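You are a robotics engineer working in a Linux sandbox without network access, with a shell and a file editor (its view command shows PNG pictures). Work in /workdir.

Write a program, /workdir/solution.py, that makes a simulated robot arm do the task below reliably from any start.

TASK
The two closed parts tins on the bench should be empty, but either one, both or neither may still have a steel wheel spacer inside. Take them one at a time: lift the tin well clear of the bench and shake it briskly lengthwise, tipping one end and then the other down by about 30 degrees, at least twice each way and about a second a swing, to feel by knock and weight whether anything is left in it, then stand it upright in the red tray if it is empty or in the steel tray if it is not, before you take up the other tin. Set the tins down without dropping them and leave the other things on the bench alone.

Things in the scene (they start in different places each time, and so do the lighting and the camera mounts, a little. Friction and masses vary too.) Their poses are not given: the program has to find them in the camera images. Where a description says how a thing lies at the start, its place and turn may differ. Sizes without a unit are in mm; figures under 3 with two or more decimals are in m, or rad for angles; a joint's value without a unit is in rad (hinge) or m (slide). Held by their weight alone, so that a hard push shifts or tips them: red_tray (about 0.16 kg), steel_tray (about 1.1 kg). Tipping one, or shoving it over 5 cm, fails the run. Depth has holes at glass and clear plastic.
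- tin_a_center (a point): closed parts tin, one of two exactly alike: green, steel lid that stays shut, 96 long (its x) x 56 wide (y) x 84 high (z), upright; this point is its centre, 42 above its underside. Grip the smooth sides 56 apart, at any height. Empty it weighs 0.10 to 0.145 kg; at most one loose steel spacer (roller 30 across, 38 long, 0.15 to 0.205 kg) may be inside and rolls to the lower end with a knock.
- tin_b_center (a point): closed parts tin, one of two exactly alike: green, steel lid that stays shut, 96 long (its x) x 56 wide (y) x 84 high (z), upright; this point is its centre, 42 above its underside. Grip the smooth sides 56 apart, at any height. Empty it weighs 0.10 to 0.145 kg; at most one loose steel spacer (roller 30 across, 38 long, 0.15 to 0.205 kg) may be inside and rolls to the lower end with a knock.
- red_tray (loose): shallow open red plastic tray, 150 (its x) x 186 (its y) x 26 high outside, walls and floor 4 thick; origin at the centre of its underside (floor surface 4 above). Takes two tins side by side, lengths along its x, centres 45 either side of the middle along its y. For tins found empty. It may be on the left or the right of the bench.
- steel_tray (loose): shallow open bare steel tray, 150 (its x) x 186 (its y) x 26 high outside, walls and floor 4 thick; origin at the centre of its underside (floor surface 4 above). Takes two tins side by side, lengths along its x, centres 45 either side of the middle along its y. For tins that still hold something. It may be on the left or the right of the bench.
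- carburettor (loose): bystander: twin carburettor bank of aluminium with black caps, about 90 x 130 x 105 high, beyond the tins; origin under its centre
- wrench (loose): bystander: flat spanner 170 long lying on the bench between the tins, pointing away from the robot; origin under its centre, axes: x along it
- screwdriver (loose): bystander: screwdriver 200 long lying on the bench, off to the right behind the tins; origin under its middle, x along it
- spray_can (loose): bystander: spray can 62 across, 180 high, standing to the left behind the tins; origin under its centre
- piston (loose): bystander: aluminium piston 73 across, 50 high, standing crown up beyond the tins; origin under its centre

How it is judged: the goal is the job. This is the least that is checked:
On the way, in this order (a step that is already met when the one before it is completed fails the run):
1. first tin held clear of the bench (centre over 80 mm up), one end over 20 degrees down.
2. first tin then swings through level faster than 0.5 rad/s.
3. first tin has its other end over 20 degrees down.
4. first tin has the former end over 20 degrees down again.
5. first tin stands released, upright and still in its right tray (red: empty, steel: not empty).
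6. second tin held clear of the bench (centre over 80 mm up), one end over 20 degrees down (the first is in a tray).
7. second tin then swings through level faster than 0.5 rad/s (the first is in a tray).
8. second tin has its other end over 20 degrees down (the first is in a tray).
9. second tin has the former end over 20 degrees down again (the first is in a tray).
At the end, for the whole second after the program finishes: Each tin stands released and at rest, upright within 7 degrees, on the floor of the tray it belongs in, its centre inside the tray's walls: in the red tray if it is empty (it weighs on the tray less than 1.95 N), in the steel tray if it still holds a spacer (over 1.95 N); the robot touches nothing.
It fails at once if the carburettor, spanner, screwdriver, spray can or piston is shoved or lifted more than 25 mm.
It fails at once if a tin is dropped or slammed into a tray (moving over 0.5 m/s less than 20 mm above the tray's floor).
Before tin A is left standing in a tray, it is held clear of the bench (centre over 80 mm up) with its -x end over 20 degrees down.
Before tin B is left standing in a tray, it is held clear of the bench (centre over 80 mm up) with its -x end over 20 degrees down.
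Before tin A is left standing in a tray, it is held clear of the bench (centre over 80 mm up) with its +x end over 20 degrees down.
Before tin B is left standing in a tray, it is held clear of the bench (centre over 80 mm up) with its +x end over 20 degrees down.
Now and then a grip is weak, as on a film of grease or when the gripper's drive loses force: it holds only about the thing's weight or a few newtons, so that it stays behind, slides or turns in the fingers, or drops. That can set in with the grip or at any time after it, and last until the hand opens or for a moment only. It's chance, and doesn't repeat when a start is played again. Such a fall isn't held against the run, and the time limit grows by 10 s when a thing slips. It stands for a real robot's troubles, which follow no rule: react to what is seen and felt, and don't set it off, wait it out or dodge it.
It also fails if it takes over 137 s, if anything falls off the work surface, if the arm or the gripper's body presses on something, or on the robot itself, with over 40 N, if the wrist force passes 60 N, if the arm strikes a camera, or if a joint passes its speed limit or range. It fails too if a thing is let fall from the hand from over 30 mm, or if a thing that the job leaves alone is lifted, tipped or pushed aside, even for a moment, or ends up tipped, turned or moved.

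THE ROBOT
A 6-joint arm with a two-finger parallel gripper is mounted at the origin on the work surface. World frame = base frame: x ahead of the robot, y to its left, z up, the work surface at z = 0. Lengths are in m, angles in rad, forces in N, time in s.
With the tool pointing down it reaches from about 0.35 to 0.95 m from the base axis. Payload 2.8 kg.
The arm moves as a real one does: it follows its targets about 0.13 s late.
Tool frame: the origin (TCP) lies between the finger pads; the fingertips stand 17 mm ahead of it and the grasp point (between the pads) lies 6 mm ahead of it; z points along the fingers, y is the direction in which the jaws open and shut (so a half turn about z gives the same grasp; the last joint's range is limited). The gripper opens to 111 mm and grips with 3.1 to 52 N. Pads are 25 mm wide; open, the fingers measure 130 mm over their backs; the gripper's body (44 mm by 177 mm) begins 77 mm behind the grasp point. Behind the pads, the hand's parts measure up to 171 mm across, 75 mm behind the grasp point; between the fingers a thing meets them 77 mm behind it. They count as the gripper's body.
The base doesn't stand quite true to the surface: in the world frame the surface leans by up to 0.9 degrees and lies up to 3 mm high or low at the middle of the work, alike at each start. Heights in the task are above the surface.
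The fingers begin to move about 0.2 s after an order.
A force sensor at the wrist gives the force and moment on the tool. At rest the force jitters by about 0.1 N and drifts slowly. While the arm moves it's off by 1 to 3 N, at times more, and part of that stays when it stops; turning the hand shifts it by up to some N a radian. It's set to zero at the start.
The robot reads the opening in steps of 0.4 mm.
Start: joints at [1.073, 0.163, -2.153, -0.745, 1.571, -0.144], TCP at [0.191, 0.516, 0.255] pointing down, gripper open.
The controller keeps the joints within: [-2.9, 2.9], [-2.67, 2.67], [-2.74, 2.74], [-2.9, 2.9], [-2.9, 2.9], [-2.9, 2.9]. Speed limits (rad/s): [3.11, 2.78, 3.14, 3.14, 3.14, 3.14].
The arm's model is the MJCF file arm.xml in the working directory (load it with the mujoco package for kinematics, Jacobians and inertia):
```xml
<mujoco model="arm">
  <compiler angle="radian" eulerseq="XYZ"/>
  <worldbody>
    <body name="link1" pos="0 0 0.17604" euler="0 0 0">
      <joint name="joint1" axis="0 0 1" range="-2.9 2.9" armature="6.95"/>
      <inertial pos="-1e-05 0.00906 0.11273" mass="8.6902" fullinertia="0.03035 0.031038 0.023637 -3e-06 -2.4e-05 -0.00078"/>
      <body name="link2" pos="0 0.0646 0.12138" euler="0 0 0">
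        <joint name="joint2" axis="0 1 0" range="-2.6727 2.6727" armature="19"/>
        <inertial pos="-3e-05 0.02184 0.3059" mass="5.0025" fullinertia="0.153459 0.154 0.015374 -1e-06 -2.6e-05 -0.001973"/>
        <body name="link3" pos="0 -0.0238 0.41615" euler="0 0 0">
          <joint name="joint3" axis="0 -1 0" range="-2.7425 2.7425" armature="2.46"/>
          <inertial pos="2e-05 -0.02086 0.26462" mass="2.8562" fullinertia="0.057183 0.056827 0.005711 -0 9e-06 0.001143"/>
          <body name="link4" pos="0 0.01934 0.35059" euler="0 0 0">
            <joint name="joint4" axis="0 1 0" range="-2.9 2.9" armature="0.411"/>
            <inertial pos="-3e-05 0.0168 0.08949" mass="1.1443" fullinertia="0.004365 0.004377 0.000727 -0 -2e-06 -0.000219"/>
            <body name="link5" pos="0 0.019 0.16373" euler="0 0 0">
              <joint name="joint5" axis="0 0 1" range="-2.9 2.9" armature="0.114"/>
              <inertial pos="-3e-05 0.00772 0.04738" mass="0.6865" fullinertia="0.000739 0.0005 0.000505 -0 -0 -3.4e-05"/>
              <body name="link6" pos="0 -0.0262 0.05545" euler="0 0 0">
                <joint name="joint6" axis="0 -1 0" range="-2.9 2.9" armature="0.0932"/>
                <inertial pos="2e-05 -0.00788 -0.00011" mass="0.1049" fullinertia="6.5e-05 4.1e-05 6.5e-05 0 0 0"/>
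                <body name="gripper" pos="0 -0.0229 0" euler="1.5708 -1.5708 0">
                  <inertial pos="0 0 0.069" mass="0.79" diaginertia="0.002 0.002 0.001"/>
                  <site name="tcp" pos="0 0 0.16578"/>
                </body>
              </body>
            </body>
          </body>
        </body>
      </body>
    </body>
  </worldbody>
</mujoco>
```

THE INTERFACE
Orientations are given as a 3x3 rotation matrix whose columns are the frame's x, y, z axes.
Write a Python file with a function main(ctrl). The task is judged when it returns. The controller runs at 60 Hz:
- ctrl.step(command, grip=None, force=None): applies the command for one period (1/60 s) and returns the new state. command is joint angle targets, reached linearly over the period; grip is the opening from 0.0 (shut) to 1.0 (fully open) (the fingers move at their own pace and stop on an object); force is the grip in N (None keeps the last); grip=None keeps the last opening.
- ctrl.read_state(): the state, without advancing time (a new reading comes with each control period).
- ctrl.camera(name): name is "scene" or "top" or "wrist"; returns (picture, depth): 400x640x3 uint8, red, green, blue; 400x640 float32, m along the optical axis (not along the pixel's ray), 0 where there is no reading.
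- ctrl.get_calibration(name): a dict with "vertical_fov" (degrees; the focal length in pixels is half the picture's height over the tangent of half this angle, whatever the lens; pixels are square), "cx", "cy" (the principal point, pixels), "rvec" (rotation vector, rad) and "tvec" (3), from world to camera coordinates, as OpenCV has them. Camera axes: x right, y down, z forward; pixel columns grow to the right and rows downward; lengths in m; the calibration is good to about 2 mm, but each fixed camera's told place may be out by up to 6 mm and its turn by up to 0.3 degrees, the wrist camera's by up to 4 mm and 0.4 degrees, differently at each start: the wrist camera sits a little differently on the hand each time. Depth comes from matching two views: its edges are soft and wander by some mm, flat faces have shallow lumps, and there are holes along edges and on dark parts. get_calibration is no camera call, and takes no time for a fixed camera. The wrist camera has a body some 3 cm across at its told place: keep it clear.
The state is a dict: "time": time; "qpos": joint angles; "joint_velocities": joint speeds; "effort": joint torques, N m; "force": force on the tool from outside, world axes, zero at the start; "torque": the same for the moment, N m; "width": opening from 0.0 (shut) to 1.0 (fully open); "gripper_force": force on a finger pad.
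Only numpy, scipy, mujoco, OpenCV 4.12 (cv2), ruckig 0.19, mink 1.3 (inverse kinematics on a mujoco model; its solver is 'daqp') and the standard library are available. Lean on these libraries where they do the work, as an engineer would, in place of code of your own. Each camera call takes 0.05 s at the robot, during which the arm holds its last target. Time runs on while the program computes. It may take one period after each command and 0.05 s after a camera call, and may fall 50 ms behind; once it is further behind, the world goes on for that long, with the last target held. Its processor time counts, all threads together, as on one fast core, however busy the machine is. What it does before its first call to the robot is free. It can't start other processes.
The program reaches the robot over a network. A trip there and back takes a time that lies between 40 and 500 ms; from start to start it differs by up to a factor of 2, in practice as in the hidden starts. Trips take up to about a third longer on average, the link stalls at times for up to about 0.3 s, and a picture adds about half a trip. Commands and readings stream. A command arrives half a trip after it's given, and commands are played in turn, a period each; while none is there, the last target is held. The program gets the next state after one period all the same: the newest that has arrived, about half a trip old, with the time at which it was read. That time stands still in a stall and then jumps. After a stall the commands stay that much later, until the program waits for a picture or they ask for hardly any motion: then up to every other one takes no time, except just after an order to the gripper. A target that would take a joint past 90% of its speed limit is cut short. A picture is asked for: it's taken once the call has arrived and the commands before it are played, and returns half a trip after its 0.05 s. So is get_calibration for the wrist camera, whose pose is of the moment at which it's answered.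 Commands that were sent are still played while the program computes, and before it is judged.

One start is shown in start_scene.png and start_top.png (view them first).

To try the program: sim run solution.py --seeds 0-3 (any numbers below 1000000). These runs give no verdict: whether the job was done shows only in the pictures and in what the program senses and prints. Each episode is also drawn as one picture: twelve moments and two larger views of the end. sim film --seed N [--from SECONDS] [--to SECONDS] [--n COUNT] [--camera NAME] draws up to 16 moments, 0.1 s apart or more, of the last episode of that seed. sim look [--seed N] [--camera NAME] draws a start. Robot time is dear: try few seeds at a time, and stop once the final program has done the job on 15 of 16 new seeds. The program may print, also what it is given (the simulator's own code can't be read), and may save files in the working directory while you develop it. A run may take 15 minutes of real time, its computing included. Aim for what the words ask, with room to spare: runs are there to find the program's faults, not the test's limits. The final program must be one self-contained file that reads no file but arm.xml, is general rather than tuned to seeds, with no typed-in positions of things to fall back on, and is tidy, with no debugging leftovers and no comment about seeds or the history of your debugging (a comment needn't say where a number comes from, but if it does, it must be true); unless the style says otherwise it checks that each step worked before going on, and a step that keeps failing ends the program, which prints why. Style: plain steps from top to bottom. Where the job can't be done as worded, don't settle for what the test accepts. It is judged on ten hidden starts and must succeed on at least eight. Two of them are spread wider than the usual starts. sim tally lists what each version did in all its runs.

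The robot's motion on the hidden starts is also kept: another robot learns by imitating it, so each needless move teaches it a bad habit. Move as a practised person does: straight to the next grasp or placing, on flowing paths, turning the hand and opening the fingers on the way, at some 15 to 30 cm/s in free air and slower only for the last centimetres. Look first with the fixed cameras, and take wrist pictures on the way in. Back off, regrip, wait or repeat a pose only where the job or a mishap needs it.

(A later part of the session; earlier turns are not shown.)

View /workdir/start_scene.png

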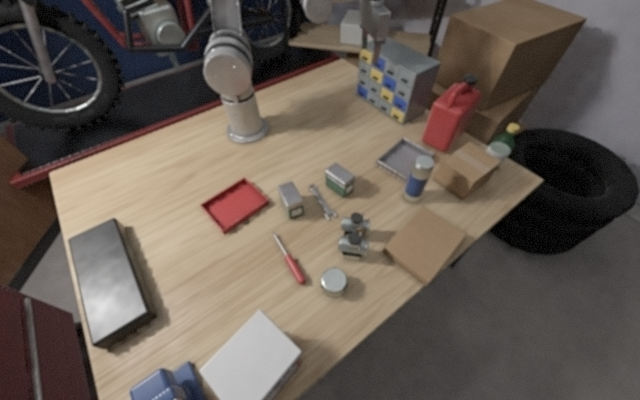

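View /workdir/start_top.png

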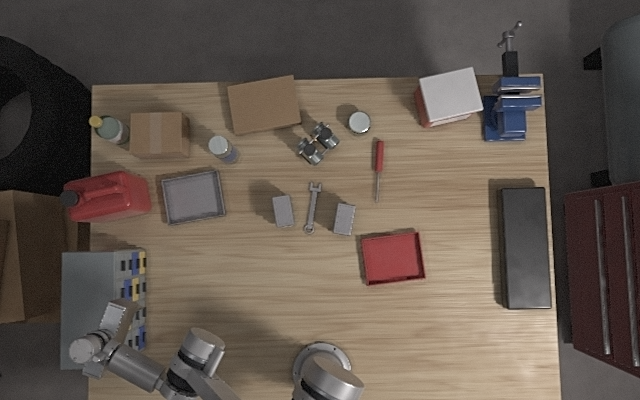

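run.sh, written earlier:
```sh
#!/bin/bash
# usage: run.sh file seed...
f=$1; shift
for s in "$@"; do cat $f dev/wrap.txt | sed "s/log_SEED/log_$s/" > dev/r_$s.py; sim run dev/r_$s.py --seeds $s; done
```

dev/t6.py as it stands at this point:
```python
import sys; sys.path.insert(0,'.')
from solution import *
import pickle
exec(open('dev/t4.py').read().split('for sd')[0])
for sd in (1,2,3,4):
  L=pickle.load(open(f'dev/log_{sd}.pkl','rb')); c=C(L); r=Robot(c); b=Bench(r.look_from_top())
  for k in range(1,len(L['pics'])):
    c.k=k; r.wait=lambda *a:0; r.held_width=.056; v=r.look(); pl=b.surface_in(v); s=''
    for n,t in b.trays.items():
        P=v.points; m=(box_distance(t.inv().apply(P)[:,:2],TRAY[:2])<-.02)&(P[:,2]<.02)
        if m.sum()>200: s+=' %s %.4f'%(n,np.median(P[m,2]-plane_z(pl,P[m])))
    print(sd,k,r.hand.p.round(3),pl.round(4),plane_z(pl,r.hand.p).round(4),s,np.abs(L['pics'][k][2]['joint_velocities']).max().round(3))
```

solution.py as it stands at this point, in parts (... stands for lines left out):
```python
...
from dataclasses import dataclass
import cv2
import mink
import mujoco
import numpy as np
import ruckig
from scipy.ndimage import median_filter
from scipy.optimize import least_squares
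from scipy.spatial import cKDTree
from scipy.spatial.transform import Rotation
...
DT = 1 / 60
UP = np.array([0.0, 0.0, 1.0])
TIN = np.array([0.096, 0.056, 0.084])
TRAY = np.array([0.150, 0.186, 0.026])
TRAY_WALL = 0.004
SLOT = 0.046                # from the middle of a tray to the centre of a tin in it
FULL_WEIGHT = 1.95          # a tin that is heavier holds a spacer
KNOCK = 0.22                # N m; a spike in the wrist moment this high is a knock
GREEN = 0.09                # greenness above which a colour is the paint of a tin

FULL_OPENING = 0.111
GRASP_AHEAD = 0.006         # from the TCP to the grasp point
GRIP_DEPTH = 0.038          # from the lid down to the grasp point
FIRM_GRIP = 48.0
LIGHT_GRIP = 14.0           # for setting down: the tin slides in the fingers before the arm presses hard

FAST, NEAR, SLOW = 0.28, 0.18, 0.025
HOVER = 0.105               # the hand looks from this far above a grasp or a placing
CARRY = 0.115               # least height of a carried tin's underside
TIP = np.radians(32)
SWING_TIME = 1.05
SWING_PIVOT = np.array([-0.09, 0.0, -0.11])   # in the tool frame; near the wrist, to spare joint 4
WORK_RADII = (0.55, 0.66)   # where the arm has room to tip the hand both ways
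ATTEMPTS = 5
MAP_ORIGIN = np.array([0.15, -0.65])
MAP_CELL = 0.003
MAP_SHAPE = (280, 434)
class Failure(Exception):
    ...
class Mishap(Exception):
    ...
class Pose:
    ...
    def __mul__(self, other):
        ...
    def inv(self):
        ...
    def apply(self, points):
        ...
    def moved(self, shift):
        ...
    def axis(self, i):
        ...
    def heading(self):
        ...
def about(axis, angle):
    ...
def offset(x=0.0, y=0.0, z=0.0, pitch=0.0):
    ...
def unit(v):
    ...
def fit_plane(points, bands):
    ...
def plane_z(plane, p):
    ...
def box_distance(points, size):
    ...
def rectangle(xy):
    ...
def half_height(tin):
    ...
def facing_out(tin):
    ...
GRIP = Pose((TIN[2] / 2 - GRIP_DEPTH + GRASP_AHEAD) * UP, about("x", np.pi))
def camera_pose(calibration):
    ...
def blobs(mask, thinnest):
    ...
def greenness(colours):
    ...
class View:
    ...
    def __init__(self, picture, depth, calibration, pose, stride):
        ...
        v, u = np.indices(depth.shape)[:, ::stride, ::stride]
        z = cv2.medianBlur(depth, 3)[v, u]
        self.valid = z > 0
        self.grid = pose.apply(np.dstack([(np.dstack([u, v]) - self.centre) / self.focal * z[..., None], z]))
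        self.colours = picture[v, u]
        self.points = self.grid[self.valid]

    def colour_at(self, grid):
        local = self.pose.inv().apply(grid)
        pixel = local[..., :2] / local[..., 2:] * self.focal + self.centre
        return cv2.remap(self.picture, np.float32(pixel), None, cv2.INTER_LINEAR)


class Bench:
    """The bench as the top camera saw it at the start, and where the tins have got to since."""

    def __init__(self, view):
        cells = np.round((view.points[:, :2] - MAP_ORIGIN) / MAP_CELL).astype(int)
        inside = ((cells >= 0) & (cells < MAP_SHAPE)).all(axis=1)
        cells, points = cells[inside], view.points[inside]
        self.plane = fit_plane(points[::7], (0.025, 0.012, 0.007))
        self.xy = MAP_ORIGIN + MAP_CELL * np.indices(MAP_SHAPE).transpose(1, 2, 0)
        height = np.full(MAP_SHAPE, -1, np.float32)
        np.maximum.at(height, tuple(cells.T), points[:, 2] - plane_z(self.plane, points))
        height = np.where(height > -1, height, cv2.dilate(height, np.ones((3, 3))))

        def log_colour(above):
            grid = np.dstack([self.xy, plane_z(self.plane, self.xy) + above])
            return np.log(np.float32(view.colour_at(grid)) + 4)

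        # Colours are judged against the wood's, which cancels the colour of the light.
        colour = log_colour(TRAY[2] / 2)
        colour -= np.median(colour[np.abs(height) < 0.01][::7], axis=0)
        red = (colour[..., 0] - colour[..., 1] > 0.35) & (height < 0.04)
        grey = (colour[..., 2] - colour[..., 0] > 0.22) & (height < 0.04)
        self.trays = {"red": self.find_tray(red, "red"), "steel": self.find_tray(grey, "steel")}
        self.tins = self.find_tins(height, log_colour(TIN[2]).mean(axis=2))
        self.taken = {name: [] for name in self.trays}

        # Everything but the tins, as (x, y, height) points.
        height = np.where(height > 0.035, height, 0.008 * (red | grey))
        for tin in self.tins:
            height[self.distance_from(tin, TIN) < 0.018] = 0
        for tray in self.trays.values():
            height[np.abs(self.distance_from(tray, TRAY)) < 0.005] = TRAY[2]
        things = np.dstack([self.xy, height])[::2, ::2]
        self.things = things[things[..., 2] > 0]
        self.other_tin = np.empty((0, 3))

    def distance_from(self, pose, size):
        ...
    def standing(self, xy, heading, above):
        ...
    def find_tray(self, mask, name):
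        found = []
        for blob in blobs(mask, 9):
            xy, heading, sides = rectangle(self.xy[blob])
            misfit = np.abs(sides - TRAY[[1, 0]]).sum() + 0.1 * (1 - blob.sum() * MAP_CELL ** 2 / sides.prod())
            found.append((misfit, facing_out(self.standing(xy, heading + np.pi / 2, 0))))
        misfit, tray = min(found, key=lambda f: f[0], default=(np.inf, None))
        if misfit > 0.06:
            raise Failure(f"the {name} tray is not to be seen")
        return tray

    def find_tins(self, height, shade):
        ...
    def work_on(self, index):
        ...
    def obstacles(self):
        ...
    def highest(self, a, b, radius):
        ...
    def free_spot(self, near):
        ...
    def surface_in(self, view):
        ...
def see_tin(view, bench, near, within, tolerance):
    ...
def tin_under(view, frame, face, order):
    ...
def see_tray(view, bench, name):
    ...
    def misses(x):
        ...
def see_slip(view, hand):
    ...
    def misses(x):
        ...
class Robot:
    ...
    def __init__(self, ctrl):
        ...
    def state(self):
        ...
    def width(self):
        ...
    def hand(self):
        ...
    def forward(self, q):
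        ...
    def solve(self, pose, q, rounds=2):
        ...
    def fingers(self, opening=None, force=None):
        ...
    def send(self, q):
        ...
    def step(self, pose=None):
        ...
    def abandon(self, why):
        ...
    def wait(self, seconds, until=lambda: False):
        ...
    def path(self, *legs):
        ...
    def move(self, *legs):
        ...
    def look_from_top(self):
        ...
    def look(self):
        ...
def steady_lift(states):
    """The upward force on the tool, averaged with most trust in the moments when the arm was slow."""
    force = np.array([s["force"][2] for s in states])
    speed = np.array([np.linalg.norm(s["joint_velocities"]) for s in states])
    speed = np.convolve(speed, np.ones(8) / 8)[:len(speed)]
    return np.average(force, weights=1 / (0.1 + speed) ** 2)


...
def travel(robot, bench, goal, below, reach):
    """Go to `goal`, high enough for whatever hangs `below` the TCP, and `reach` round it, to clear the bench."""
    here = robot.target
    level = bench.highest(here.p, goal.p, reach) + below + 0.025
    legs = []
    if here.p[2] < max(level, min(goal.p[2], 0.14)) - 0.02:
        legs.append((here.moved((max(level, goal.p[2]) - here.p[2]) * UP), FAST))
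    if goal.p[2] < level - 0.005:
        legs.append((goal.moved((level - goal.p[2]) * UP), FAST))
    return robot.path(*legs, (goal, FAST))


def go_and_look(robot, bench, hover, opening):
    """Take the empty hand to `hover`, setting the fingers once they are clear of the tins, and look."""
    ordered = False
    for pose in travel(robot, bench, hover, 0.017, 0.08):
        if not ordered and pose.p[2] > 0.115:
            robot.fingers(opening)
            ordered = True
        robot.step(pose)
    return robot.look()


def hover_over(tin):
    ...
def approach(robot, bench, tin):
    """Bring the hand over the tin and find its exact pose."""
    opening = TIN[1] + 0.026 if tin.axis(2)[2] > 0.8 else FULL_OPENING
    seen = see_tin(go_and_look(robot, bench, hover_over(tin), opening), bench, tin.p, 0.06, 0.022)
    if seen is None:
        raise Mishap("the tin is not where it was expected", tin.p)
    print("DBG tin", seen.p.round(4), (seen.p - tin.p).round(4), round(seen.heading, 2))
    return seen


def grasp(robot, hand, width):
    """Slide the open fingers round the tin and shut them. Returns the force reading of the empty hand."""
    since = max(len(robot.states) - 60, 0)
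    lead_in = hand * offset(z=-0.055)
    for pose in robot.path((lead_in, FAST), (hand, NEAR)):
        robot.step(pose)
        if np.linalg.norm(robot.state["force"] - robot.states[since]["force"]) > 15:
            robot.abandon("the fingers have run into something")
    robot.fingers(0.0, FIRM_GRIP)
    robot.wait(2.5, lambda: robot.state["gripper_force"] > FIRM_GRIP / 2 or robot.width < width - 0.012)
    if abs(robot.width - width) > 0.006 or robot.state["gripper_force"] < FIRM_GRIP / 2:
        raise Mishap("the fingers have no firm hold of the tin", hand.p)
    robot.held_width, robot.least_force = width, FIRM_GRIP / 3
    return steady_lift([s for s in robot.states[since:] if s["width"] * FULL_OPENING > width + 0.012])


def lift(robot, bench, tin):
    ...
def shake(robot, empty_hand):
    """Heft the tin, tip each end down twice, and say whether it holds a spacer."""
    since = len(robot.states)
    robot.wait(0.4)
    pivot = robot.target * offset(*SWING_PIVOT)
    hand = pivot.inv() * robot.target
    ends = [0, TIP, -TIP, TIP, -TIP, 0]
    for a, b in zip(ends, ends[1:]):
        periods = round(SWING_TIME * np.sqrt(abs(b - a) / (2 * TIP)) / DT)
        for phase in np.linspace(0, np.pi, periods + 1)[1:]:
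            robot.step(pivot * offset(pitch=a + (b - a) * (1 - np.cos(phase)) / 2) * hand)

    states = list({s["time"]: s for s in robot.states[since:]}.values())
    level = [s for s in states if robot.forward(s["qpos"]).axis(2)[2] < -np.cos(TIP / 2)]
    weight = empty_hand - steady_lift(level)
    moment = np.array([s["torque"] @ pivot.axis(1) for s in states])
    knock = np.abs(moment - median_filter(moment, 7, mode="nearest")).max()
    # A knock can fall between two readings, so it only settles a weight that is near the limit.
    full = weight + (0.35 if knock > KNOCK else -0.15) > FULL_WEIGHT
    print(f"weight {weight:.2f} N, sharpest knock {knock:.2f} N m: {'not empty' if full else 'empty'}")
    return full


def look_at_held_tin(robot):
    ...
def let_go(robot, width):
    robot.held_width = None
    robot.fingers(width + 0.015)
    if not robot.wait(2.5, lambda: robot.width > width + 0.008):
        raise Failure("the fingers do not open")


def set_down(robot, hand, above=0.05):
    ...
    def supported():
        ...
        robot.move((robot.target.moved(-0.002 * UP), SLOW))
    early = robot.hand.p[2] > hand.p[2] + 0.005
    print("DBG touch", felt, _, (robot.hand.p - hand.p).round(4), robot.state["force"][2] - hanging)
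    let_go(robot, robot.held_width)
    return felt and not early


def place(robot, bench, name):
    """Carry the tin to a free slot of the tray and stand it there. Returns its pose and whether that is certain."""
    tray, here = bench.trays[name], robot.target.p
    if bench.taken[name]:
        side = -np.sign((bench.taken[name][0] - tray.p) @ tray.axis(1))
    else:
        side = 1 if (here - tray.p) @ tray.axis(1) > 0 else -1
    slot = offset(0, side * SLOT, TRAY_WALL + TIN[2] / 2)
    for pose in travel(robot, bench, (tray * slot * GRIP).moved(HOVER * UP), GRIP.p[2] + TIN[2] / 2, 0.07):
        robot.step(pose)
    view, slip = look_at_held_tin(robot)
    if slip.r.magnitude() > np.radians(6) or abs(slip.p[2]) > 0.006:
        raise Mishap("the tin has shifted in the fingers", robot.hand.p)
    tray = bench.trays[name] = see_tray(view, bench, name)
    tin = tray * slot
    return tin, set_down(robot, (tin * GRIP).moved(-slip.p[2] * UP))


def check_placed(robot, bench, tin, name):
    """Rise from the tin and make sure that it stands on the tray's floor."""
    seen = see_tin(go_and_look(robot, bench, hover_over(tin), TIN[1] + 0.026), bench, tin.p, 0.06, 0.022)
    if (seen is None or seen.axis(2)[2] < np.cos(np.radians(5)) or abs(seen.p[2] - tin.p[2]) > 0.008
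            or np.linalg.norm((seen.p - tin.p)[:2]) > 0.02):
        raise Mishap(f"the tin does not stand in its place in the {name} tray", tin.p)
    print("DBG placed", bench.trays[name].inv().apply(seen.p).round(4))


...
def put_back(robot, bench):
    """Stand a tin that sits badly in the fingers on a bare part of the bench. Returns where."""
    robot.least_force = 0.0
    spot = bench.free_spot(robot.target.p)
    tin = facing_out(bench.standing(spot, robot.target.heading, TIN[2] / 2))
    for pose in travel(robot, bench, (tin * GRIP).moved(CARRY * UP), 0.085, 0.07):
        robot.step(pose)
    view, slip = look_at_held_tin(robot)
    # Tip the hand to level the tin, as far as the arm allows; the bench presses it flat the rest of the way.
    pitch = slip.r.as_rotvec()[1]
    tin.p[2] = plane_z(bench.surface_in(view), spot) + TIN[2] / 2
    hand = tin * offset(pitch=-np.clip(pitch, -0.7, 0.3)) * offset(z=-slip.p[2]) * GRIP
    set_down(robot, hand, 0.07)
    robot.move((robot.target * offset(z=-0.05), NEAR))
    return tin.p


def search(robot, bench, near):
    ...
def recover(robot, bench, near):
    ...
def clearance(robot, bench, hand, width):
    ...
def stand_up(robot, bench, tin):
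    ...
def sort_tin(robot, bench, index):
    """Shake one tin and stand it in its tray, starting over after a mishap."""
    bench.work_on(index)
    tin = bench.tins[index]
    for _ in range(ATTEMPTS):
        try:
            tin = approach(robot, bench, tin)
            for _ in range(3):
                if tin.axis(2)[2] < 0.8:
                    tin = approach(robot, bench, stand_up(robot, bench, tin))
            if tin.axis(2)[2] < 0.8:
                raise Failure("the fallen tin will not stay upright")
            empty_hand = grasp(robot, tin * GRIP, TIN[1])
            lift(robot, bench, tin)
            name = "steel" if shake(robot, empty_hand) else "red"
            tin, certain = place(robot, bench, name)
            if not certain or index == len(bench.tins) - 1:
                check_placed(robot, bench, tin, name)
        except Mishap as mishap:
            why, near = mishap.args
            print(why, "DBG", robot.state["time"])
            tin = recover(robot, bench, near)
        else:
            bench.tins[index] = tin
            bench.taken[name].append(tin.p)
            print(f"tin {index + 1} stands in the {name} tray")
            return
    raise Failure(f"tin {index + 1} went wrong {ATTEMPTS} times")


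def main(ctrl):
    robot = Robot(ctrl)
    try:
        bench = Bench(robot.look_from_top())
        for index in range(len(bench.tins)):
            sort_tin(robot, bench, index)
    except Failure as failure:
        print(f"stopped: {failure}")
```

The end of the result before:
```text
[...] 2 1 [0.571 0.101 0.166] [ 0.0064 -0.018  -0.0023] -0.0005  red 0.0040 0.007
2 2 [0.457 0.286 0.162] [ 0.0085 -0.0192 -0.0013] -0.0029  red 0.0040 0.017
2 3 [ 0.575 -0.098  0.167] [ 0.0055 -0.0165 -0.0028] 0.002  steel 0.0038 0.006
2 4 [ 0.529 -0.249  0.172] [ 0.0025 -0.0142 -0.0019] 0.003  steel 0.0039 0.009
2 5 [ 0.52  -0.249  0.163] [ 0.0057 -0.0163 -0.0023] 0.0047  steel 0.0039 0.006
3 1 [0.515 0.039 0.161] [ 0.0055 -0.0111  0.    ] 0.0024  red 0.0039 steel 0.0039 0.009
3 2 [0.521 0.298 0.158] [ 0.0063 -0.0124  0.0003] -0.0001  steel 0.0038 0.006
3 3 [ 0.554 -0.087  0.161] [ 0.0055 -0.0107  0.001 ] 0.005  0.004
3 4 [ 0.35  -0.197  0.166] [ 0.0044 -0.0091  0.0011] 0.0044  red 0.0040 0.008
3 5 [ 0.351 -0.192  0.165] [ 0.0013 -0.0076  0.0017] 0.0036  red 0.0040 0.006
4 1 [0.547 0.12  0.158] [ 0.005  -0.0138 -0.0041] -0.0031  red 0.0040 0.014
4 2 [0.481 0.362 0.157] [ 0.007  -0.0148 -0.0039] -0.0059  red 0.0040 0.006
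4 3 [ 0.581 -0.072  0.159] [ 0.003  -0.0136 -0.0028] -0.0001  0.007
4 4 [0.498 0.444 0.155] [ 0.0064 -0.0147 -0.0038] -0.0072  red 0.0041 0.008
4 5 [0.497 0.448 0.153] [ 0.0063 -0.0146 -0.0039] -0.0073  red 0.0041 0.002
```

```bash
cd /workdir; python dev/plot.py 3 900 1300; sim film --seed 3 --from 18.5 --to 22.5 --n 12 --camera wrist
```

View /workdir/dev/p.png

```text
picture: /workdir/pics/part_0_3.png
```

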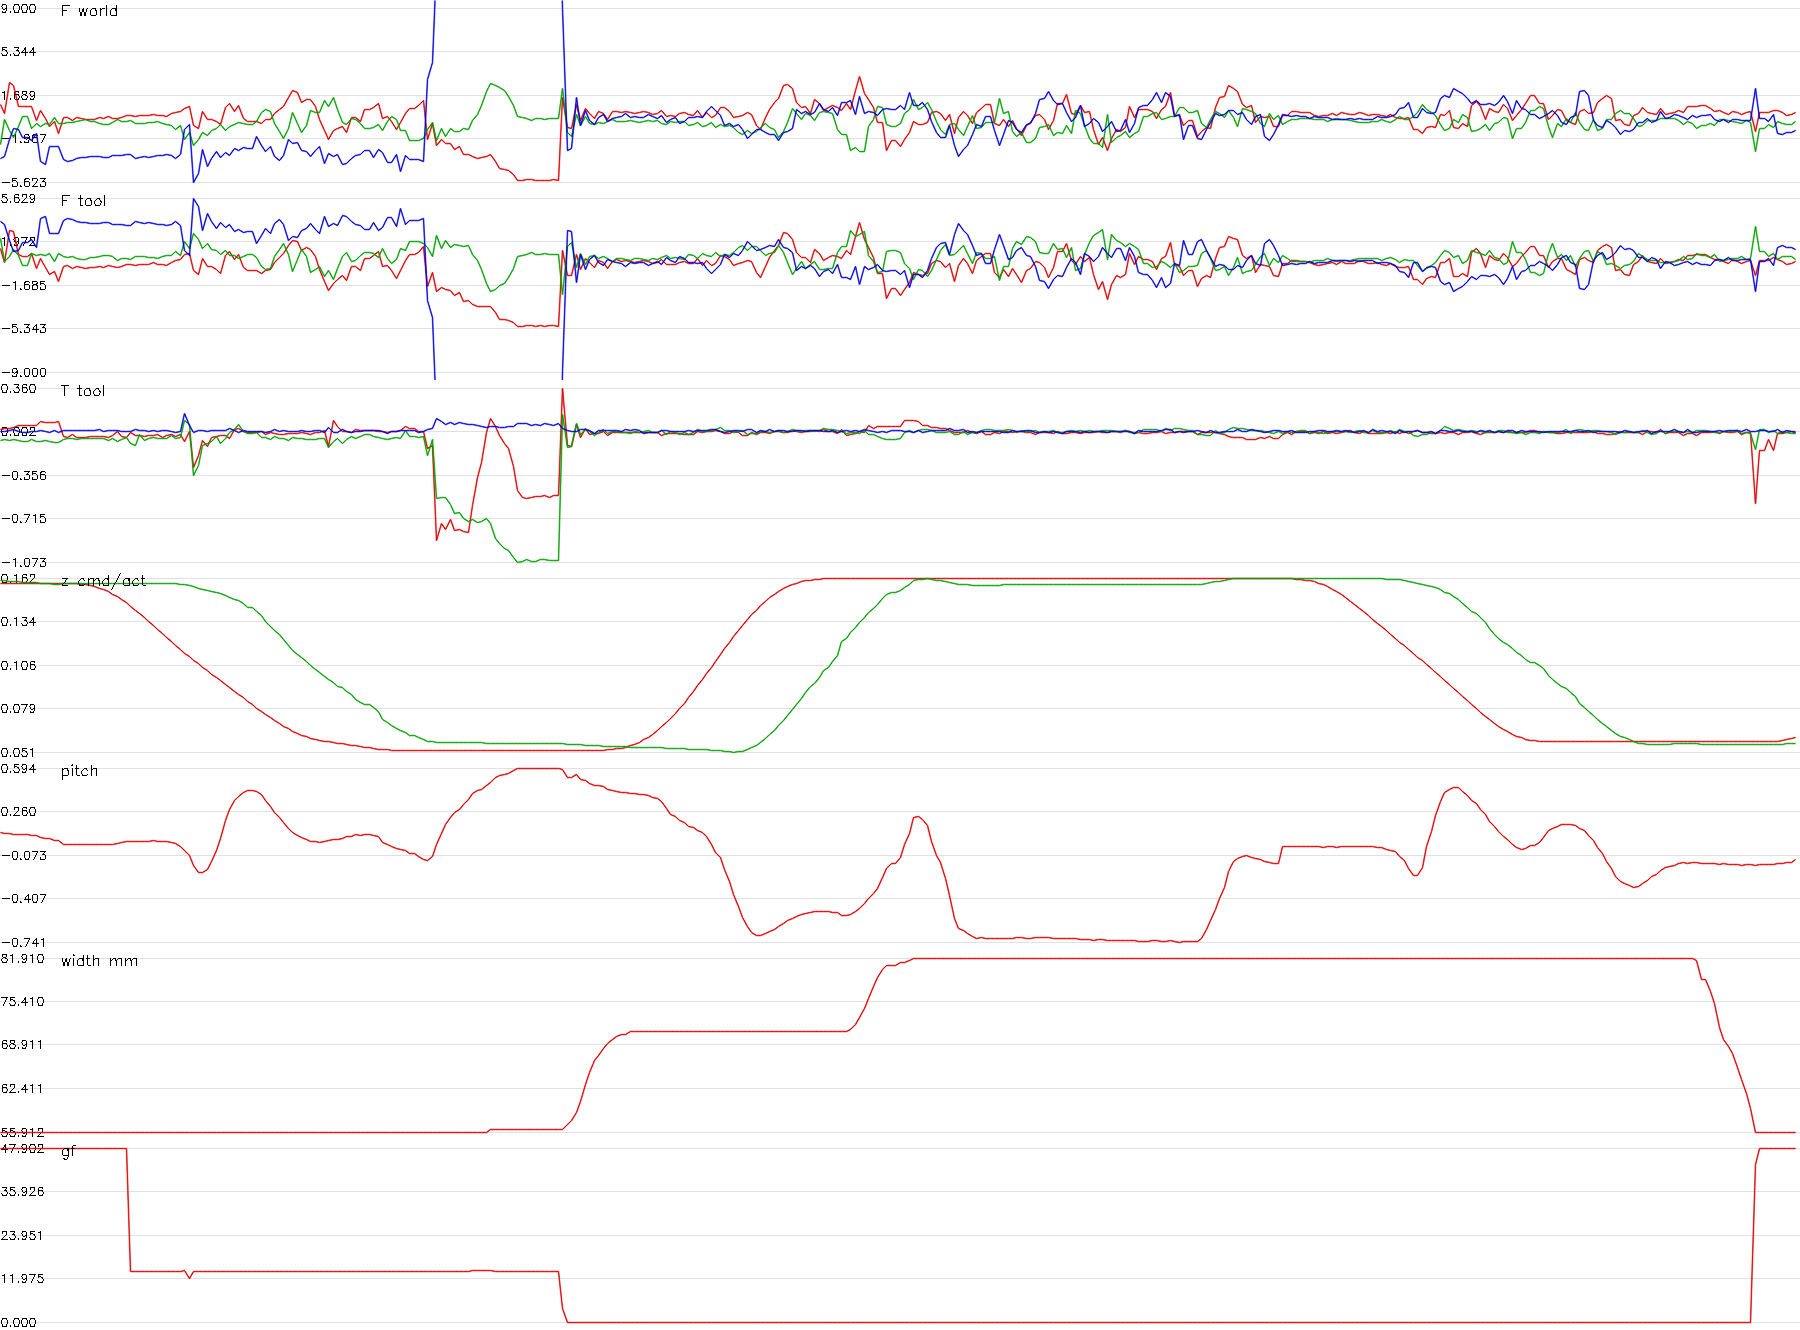

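```bash
cd /workdir; python - <<'E'
s=open('solution.py').read()
def rep(a,b):
    global s
    assert s.count(a)==1,(s.count(a),a); s=s.replace(a,b)
rep('''    def colour_at(self, grid):
        local''','''    def sample(self, image, grid):
        """What an image from this camera shows at each world point of a grid."""
        local''')
rep("cv2.remap(self.picture, np","cv2.remap(image, np")
rep('''    def __init__(self, view):
        cells = np.round((view.points[:, :2] - MAP_ORIGIN) / MAP_CELL).astype(int)
        inside = ((cells >= 0) & (cells < MAP_SHAPE)).all(axis=1)
        cells, points = cells[inside], view.points[inside]
''','''    def __init__(self, view, hand):
        # The arm is the only thing over 0.3 m high, apart from its fingers.
        arm = cv2.dilate(np.uint8(view.valid & (view.grid[..., 2] > 0.3)), np.ones((13, 13))) > 0
        arm |= np.linalg.norm(view.grid[..., :2] - hand.p[:2], axis=2) < 0.13
        points = view.grid[view.valid & ~arm]
        cells = np.round((points[:, :2] - MAP_ORIGIN) / MAP_CELL).astype(int)
        inside = ((cells >= 0) & (cells < MAP_SHAPE)).all(axis=1)
        cells, points = cells[inside], points[inside]
''')
rep('''        def log_colour(above):
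            grid = np.dstack([self.xy, plane_z(self.plane, self.xy) + above])
            return np.log(np.float32(view.colour_at(grid)) + 4)

        # Colours are judged against the wood's, which cancels the colour of the light.
        colour = log_colour(TRAY[2] / 2)
''','''        def from_above(image, level):
            return view.sample(image, np.dstack([self.xy, plane_z(self.plane, self.xy) + level]))

        # Colours are judged against the wood's, which cancels the colour of the light.
        logs = np.log(np.float32(view.picture) + 4)
        colour = from_above(logs, TRAY[2] / 2)
''')
rep('''        red = (colour[..., 0] - colour[..., 1] > 0.35) & (height < 0.04)
        grey = (colour[..., 2] - colour[..., 0] > 0.22) & (height < 0.04)
''','''        tall = np.uint8(view.valid & (view.grid[..., 2] - plane_z(self.plane, view.grid) > 0.04))
        low = from_above(cv2.dilate(tall, np.ones((7, 7))), TRAY[2] / 2) == 0
        red = low & (colour[..., 0] - colour[..., 1] > 0.35)
        grey = low & (colour[..., 2] - colour[..., 0] > 0.22)
''')
rep("log_colour(TIN[2]).mean(axis=2)","from_above(logs, TIN[2]).mean(axis=2)")
rep("Bench(robot.look_from_top())","Bench(robot.look_from_top(), robot.hand)")
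rep("        return tray\n\n    def find_tins","        print('DBG', name, misfit, tray.p)\n        return tray\n\n    def find_tins")
rep("GRASP_AHEAD = ","FINGER_ROOM = 0.018         # how much wider than the tin the fingers are opened\nBODY = np.array([0.044, 0.177])   # the gripper's body across the tool's x and y\nBODY_BEHIND = 0.071         # from the TCP back to the body\nGRASP_AHEAD = ")
s=s.replace("TIN[1] + 0.026","TIN[1] + FINGER_ROOM")
rep("robot.fingers(width + 0.015)","robot.fingers(width + FINGER_ROOM)")
rep('''    force = np.array([s["force"][2] for s in states])
''','''    force = np.array([s["force"][2] for s in states])
''')
rep("1 / (0.1 + speed) ** 2","1 / (0.04 + speed) ** 2")
rep('''    since = max(len(robot.states) - 60, 0)
    lead_in = hand * offset(z=-0.055)
    for pose in robot.path((lead_in, FAST), (hand, NEAR)):
        robot.step(pose)
        if np.linalg.norm(robot.state["force"] - robot.states[since]["force"]) > 15:
''','''    untouched = robot.state["force"]
    for pose in robot.path((hand * offset(z=-0.055), FAST), (hand, NEAR)):
        robot.step(pose)
        if np.linalg.norm(robot.state["force"] - untouched) > 15:
''')
rep('''    robot.fingers(0.0, FIRM_GRIP)
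''','''    robot.wait(0.1)
    robot.fingers(0.0, FIRM_GRIP)
''')
rep('''steady_lift([s for s in robot.states[since:] if s["width"] * FULL_OPENING > width + 0.012])''',
 '''steady_lift([s for s in robot.states if s["width"] * FULL_OPENING > width + 0.008][-35:])''')
rep('''    level = [s for s in states if robot.forward(s["qpos"]).axis(2)[2] < -np.cos(TIP / 2)]
    weight = empty_hand - steady_lift(level)
''','''    weight = empty_hand - steady_lift(states)
''')
rep('''    level = bench.highest(here.p, goal.p, reach) + below + 0.025
''','''    level = max(bench.highest(here.p, goal.p, reach) + below,
                bench.highest(here.p, goal.p, BODY[1] / 2 + 0.02) - BODY_BEHIND) + 0.025
''')
rep('''def place(robot, bench, name):''','''def choose_slot(bench, name, things, here):
    """Where in a tray the next tin goes, in the tray's frame, given (x, y, height) points of what stands round it."""
    tray = bench.trays[name]
    things = tray.inv().apply(things[things[:, 2] > 0.115])[:, :2]

    def room(x, y):
        return box_distance(things - [x, y], BODY).min(initial=0.025)

    if bench.taken[name]:
        first = tray.inv().apply(bench.taken[name][0])[1]
        slots = [(x, first - np.sign(first) * gap) for gap in (2 * SLOT, 0.086, 0.081) for x in (0, -0.012, 0.012)]
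        x, y = max(slots, key=lambda slot: room(*slot))
    else:
        # Take the nearer side, and move up if the hand will be short of room on the other.
        side = 1 if (here - tray.p) @ tray.axis(1) > 0 else -1
        x, y = 0, side * (SLOT if room(0, -side * SLOT) >= 0.025 else SLOT + 0.007)
    print("DBG slot", x, y, room(x, y))
    return offset(x, y, TRAY_WALL + TIN[2] / 2)


def place(robot, bench, name):''')
rep('''    tray, here = bench.trays[name], robot.target.p
    if bench.taken[name]:
        side = -np.sign((bench.taken[name][0] - tray.p) @ tray.axis(1))
    else:
        side = 1 if (here - tray.p) @ tray.axis(1) > 0 else -1
    slot = offset(0, side * SLOT, TRAY_WALL + TIN[2] / 2)
    for pose in travel(robot, bench, (tray * slot * GRIP).moved(HOVER * UP), GRIP.p[2] + TIN[2] / 2, 0.07):
        robot.step(pose)
''','''    slot = choose_slot(bench, name, bench.things, robot.target.p)
    hover = (bench.trays[name] * slot * GRIP).moved(HOVER * UP)
    robot.move(*travel(robot, bench, hover, GRIP.p[2] + TIN[2] / 2, 0.07))
''')
rep('''    tray = bench.trays[name] = see_tray(view, bench, name)
    tin = tray * slot
    return tin, set_down(robot, (tin * GRIP).moved(-slip.p[2] * UP))''','''    tray = see_tray(view, bench, name)
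    if bench.taken[name]:
        slot.p[1] += (bench.taken[name][0] - tray.p) @ tray.axis(1) - bench.trays[name].inv().apply(bench.taken[name][0])[1]
    bench.trays[name], tin = tray, tray * slot
    return tin, set_down(robot, (tin * GRIP).moved(-slip.p[2] * UP))''')
# slots are kept in the tray's frame
rep('''    if bench.taken[name]:
        slot.p[1] += (bench.taken[name][0] - tray.p) @ tray.axis(1) - bench.trays[name].inv().apply(bench.taken[name][0])[1]
''','')
rep("first = tray.inv().apply(bench.taken[name][0])[1]","first = tray.inv().apply(bench.taken[name])[1]")
rep("    if bench.taken[name]:\n        first","    if name in bench.taken:\n        first")
rep("self.taken = {name: [] for name in self.trays}","self.taken = {}     # by tray: the centre of the tin that has been stood in it")
rep("bench.taken[name].append(tin.p)","bench.taken[name] = tin.p")
rep("choose_slot(bench, name, things, here)","choose_slot(bench, name, here)")
rep("choose_slot(bench, name, bench.things, robot","choose_slot(bench, name, robot")
rep(", in the tray's frame, given (x, y, height) points of what stands round it.",", in the tray's frame, with room for the gripper's body.")
rep("things[things[:, 2] > 0.115]","bench.things[bench.things[:, 2] > 0.115]")
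rep("    return robot.path(*legs, (goal, FAST))","    return *legs, (goal, FAST)")
rep('''"""Go to `goal`, high enough for whatever hangs `below` the TCP, and `reach` round it, to clear the bench."""''','''"""Legs to `goal`, high enough for what hangs `below` the TCP and `reach` round it to clear everything."""''')
rep("for pose in travel(robot, bench, hover, 0.017, 0.08):","for pose in robot.path(*travel(robot, bench, hover, 0.017, 0.07)):")
rep('''    for pose in travel(robot, bench, (tin * GRIP).moved(CARRY * UP), 0.085, 0.07):
        robot.step(pose)
''','''    robot.move(*travel(robot, bench, (tin * GRIP).moved(CARRY * UP), 0.085, 0.07))
''')
rep("HOVER = 0.105 ","HOVER = 0.11  ")
open('solution.py','w').write(s)
E
sed -i 's/Bench(r.look_from_top())/Bench(r.look_from_top(),r.hand)/' dev/t4.py dev/t6.py
cat > dev/zs.py <<'E'
import pickle,numpy as np,sys,mujoco,cv2
M=mujoco.MjModel.from_xml_path('arm.xml');D=mujoco.MjData(M)
def fk(q): D.qpos[:]=q; mujoco.mj_kinematics(M,D); return D.site_xpos[0].copy()
o=[]
for sd in sys.argv[1:]:
  L=pickle.load(open(f'dev/log_{sd}.pkl','rb')); X=np.array([fk(s[0]) for s in L['steps']])
  im=np.full((230,900,3),255,'u1'); cv2.polylines(im,[np.c_[400-X[:,1]*700,220-X[:,2]*700].astype('i4')],False,(200,0,0),1,cv2.LINE_AA)
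  v=np.linalg.norm(np.diff(X,axis=0),axis=1)*60; b=np.full((230,900,3),245,'u1'); cv2.polylines(b,[np.c_[np.arange(len(v))/len(v)*900,220-v*500].astype('i4')],False,(0,0,200),1,cv2.LINE_AA)
  cv2.putText(im,sd,(5,20),0,.7,(0,0,0)); o.append(np.hstack([im,b]))
cv2.imwrite('dev/p.png',np.vstack(o))
E
dev/run.sh solution.py 11 14 18 37 47 56 | grep -v 'DBG cam\|DBG face\|1 run'; python dev/zs.py 11 14 18 37 47 56
```

View /workdir/dev/p.png

```text
seed 11: ran (34.33 s, 0.15 s of it while the program computed)
  peaks (forces smoothed over 0.04 s; joint_speed as a share of its limit): {'wrist_N': 26.25, 'joint_speed': 0.82}
  printed:
    DBG red 0.009852810085234443 [0.36846793 0.20416226 0.00071262]
    DBG steel 0.009408407480662219 [ 0.54002997 -0.40378995  0.01014061]
    DBG [0.014, 0.024, 0.078, 0.078, 0.242]
    DBG tin [0.5563 0.0893 0.0416] [ 0.008  -0.0007 -0.0037] 0.13
    DBG lift [0.    0.    0.115]
    weight 1.39 N, sharpest knock 0.74 N m: empty
    DBG slot 0 -0.046 0.025
    DBG slip [-0.0014  0.0004  0.0053] False 1283
    DBG tray 1178 [ 0.0041 -0.0001 -0.0063] 0.002
    DBG touch True 0 [-0.0001  0.0008  0.0012] 17.519393518424543
    tin 1 stands in the red tray
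    DBG tin [ 0.5003 -0.1141  0.0433] [ 0.0018  0.002  -0.0046] 0.14
    DBG lift [0.04  0.    0.114]
    weight 3.04 N, sharpest knock 1.67 N m: not empty
    DBG slot 0 0.046 0.025
    DBG slip [0.0007 0.001  0.0009] False 1328
    DBG tray 942 [ 0.0024  0.0026 -0.0071] 0.002
    DBG touch True 0 [-0.     -0.0017  0.0041] 13.739366277606567
    DBG placed [0.0036 0.0432 0.0467]
    tin 2 stands in the steel tray
seed 11 drawn, picture: /workdir/pics/film_9_11.png
seed 14: ran (36.77 s, 0.17 s of it while the program computed)
  peaks (forces smoothed over 0.04 s; joint_speed as a share of its limit): {'wrist_N': 15.85, 'joint_speed': 0.81}
  printed:
    DBG red 0.008279098826496628 [ 0.49839001 -0.26272998  0.01103289]
    DBG steel 0.01737388457972034 [0.56016785 0.42165347 0.00228941]
    DBG [0.025, 0.027, 0.081, 0.088, 0.212]
    DBG tin [0.5884 0.1439 0.0421] [ 0.0004 -0.0056 -0.0062] 0.14
    DBG lift [0.    0.    0.115]
    weight 3.07 N, sharpest knock 2.38 N m: not empty
    DBG slot 0 -0.053 0.025
    DBG slip [-0.0002  0.0009 -0.001 ] False 1314
    DBG tray 1143 [-0.0002 -0.0047  0.0038] 0.0019
    DBG touch True 0 [-0.0005  0.0014  0.0022] 5.347725209269081
    tin 1 stands in the steel tray
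    DBG tin [ 0.5768 -0.0993  0.0453] [ 0.002  -0.0039 -0.0062] -0.22
    DBG lift [0.    0.01  0.112]
    weight 1.48 N, sharpest knock 0.15 N m: empty
    DBG slot 0 0.046 0.025
    DBG slip [-0.001   0.0014 -0.0033] False 1307
    DBG tray 1023 [-0.0034 -0.0069  0.0021] 0.0018
    DBG touch True 0 [-0.0007  0.0004 -0.0005] 6.153935469447064
    DBG placed [-0.0016  0.0479  0.045 ]
    tin 2 stands in the red tray
seed 14 drawn, picture: /workdir/pics/film_10_14.png
seed 18: ran (35.48 s, 0.12 s of it while the program computed)
  peaks (forces smoothed over 0.04 s; joint_speed as a share of its limit): {'wrist_N': 29.46, 'joint_speed': 0.82}
  printed:
    DBG red 0.007695366695023303 [ 0.56745001 -0.35765002 -0.00241444]
    DBG steel 0.007319184410725477 [ 0.43538617  0.33313861 -0.00968236]
    DBG [0.02, 0.025, 0.069, 0.076, 0.255]
    DBG tin [0.5369 0.1074 0.0458] [-0.0016 -0.0033  0.0105] 0.15
    DBG lift [0.01  0.    0.111]
    weight 0.94 N, sharpest knock 0.11 N m: empty
    DBG slot 0 0.046 0.025
    DBG slip [-0.0017  0.0001  0.0012] False 1337
    DBG tray 1248 [-0.0048 -0.0036  0.004 ] 0.0019
    DBG touch True 1 [ 0.0003 -0.0004 -0.0003] 2.964647341387529
    tin 1 stands in the red tray
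    DBG tin [ 0.3751 -0.217   0.0478] [-0.0047 -0.0026  0.0115] -0.5
    DBG lift [0.15  0.03  0.109]
    weight 2.86 N, sharpest knock 1.72 N m: not empty
    DBG slot 0 -0.046 0.025
    DBG slip [ 0.0012 -0.0009 -0.0038] False 1377
    DBG tray 1202 [-0.0051 -0.0093 -0.0098] 0.0018
    DBG touch True 0 [-0.0009  0.0043  0.0057] 9.123998592147291
    DBG placed [ 0.0047 -0.041   0.0483]
    tin 2 stands in the steel tray
seed 18 drawn, picture: /workdir/pics/film_11_18.png
seed 37: ran (47.48 s, 0.17 s of it while the program computed)
  peaks (forces smoothed over 0.04 s; joint_speed as a share of its limit): {'wrist_N': 30.08, 'joint_speed': 0.82}
  printed:
    DBG red 0.01060315258241738 [ 0.58567938 -0.39933231  0.01099952]
    DBG steel 0.004430137020260339 [0.48454797 0.37176398 0.00178326]
    DBG [0.018, 0.022, 0.094, 0.1]
    DBG tin [0.4874 0.2041 0.038 ] [-0.0016  0.0006 -0.0076] 0.02
    DBG lift [ 0.03  -0.01   0.119]
    the grip has gone weak DBG 6.25
    DBG slip [-0.0022 -0.001  -0.0003] False 1198
    DBG touch True 0 [ 0.0016 -0.0002  0.0009] 16.406763994065912
    DBG tin [0.5158 0.1949 0.0372] [-0.003   0.0007 -0.0019] 0.03
    DBG lift [0.   0.   0.12]
    weight 3.14 N, sharpest knock 3.54 N m: not empty
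    DBG slot 0 -0.046 0.025
    DBG slip [ 0.0021  0.0025 -0.0045] False 1302
    DBG tray 1078 [-0.0016 -0.0031  0.0045] 0.0019
    DBG touch True 0 [-0.0009  0.0024  0.005 ] 19.761021736374147
    tin 1 stands in the steel tray
    DBG tin [ 0.4805 -0.0854  0.0413] [-0.0062 -0.0014 -0.0074] -0.18
    DBG lift [ 0.06  -0.02   0.116]
    weight 1.10 N, sharpest knock 0.13 N m: empty
    DBG slot 0 0.046 0.025
    DBG slip [-0.0017  0.0008 -0.0042] False 1219
    DBG tray 1046 [-0.0025 -0.003   0.005 ] 0.002
    DBG touch True 0 [ 0.0003 -0.0007  0.0001] 6.891509534055033
    DBG placed [-0.0009  0.0455  0.0466]
    tin 2 stands in the red tray
seed 37 drawn, picture: /workdir/pics/film_12_37.png
seed 47: ran (37.03 s, 0.17 s of it while the program computed)
  peaks (forces smoothed over 0.04 s; joint_speed as a share of its limit): {'wrist_N': 22.2, 'joint_speed': 0.83}
  printed:
    DBG red 0.006237094805489713 [ 0.44360379 -0.33788678  0.00520781]
    DBG steel 0.009034153005464474 [ 0.411       0.3895     -0.00268081]
    DBG [0.01, 0.015, 0.083, 0.092, 0.228]
    DBG tin [0.4413 0.0273 0.0388] [ 0.0003 -0.0037 -0.0045] -0.07
    DBG lift [0.11  0.01  0.118]
    weight 2.71 N, sharpest knock 0.46 N m: not empty
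    DBG slot 0 -0.046 0.025
    DBG slip [-0.0012  0.0001  0.0055] False 1136
    DBG tray 989 [-0.0036 -0.0103  0.0113] 0.0019
    DBG touch True 0 [-0.0008  0.0026  0.0026] 6.126404453822168
    tin 1 stands in the steel tray
    DBG tin [ 0.4816 -0.0738  0.0408] [-0.0042 -0.0058 -0.004 ] 0.15
    DBG lift [ 0.06  -0.03   0.116]
    weight 1.13 N, sharpest knock 0.15 N m: empty
    DBG slot 0 0.046 0.025
    DBG slip [-0.0008  0.0006  0.0072] False 1150
    DBG tray 1103 [-0.0038 -0.0067 -0.0005] 0.0018
    DBG touch True 1 [ 0.0001  0.     -0.0011] 4.6573941006773545
    DBG placed [0.0004 0.0441 0.0454]
    tin 2 stands in the red tray
seed 47 drawn, picture: /workdir/pics/film_13_47.png
seed 56: ran (35.63 s, 0.17 s of it while the program computed)
  peaks (forces smoothed over 0.04 s; joint_speed as a share of its limit): {'wrist_N': 19.9, 'joint_speed': 0.81}
  printed:
    DBG red 0.0052498156406100786 [ 0.52276227  0.36761475 -0.00075068]
    DBG steel 0.010262797476046536 [ 0.45319244 -0.45061282  0.01012885]
    DBG [0.018, 0.021, 0.06, 0.078, 0.253]
    DBG tin [0.4991 0.1576 0.0387] [-0.0049  0.0111 -0.0055] 0.82
    DBG lift [0.03  0.    0.118]
    weight 3.13 N, sharpest knock 2.98 N m: not empty
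    DBG slot 0 0.046 0.025
    DBG slip [-0.0008  0.0013  0.0118] False 1159
    DBG tray 1043 [-0.0017  0.0079  0.0074] 0.0019
    DBG touch True 0 [ 0.0001 -0.0017  0.0015] 5.894652339323247
    tin 1 stands in the steel tray
    DBG tin [ 0.4722 -0.0787  0.0416] [-0.0026  0.0033 -0.0055] -0.13
    DBG lift [ 0.07  -0.02   0.115]
    weight 1.03 N, sharpest knock 0.12 N m: empty
    DBG slot 0 -0.046 0.025
    DBG slip [-0.0002 -0.0009  0.0012] False 1156
    DBG tray 1053 [-0.003   0.0023 -0.0009] 0.002
    DBG touch True 0 [0.0009 0.0004 0.0025] 5.789468278209792
    DBG placed [ 0.0033 -0.0445  0.0483]
    tin 2 stands in the red tray
seed 56 drawn, picture: /workdir/pics/film_14_56.png
```

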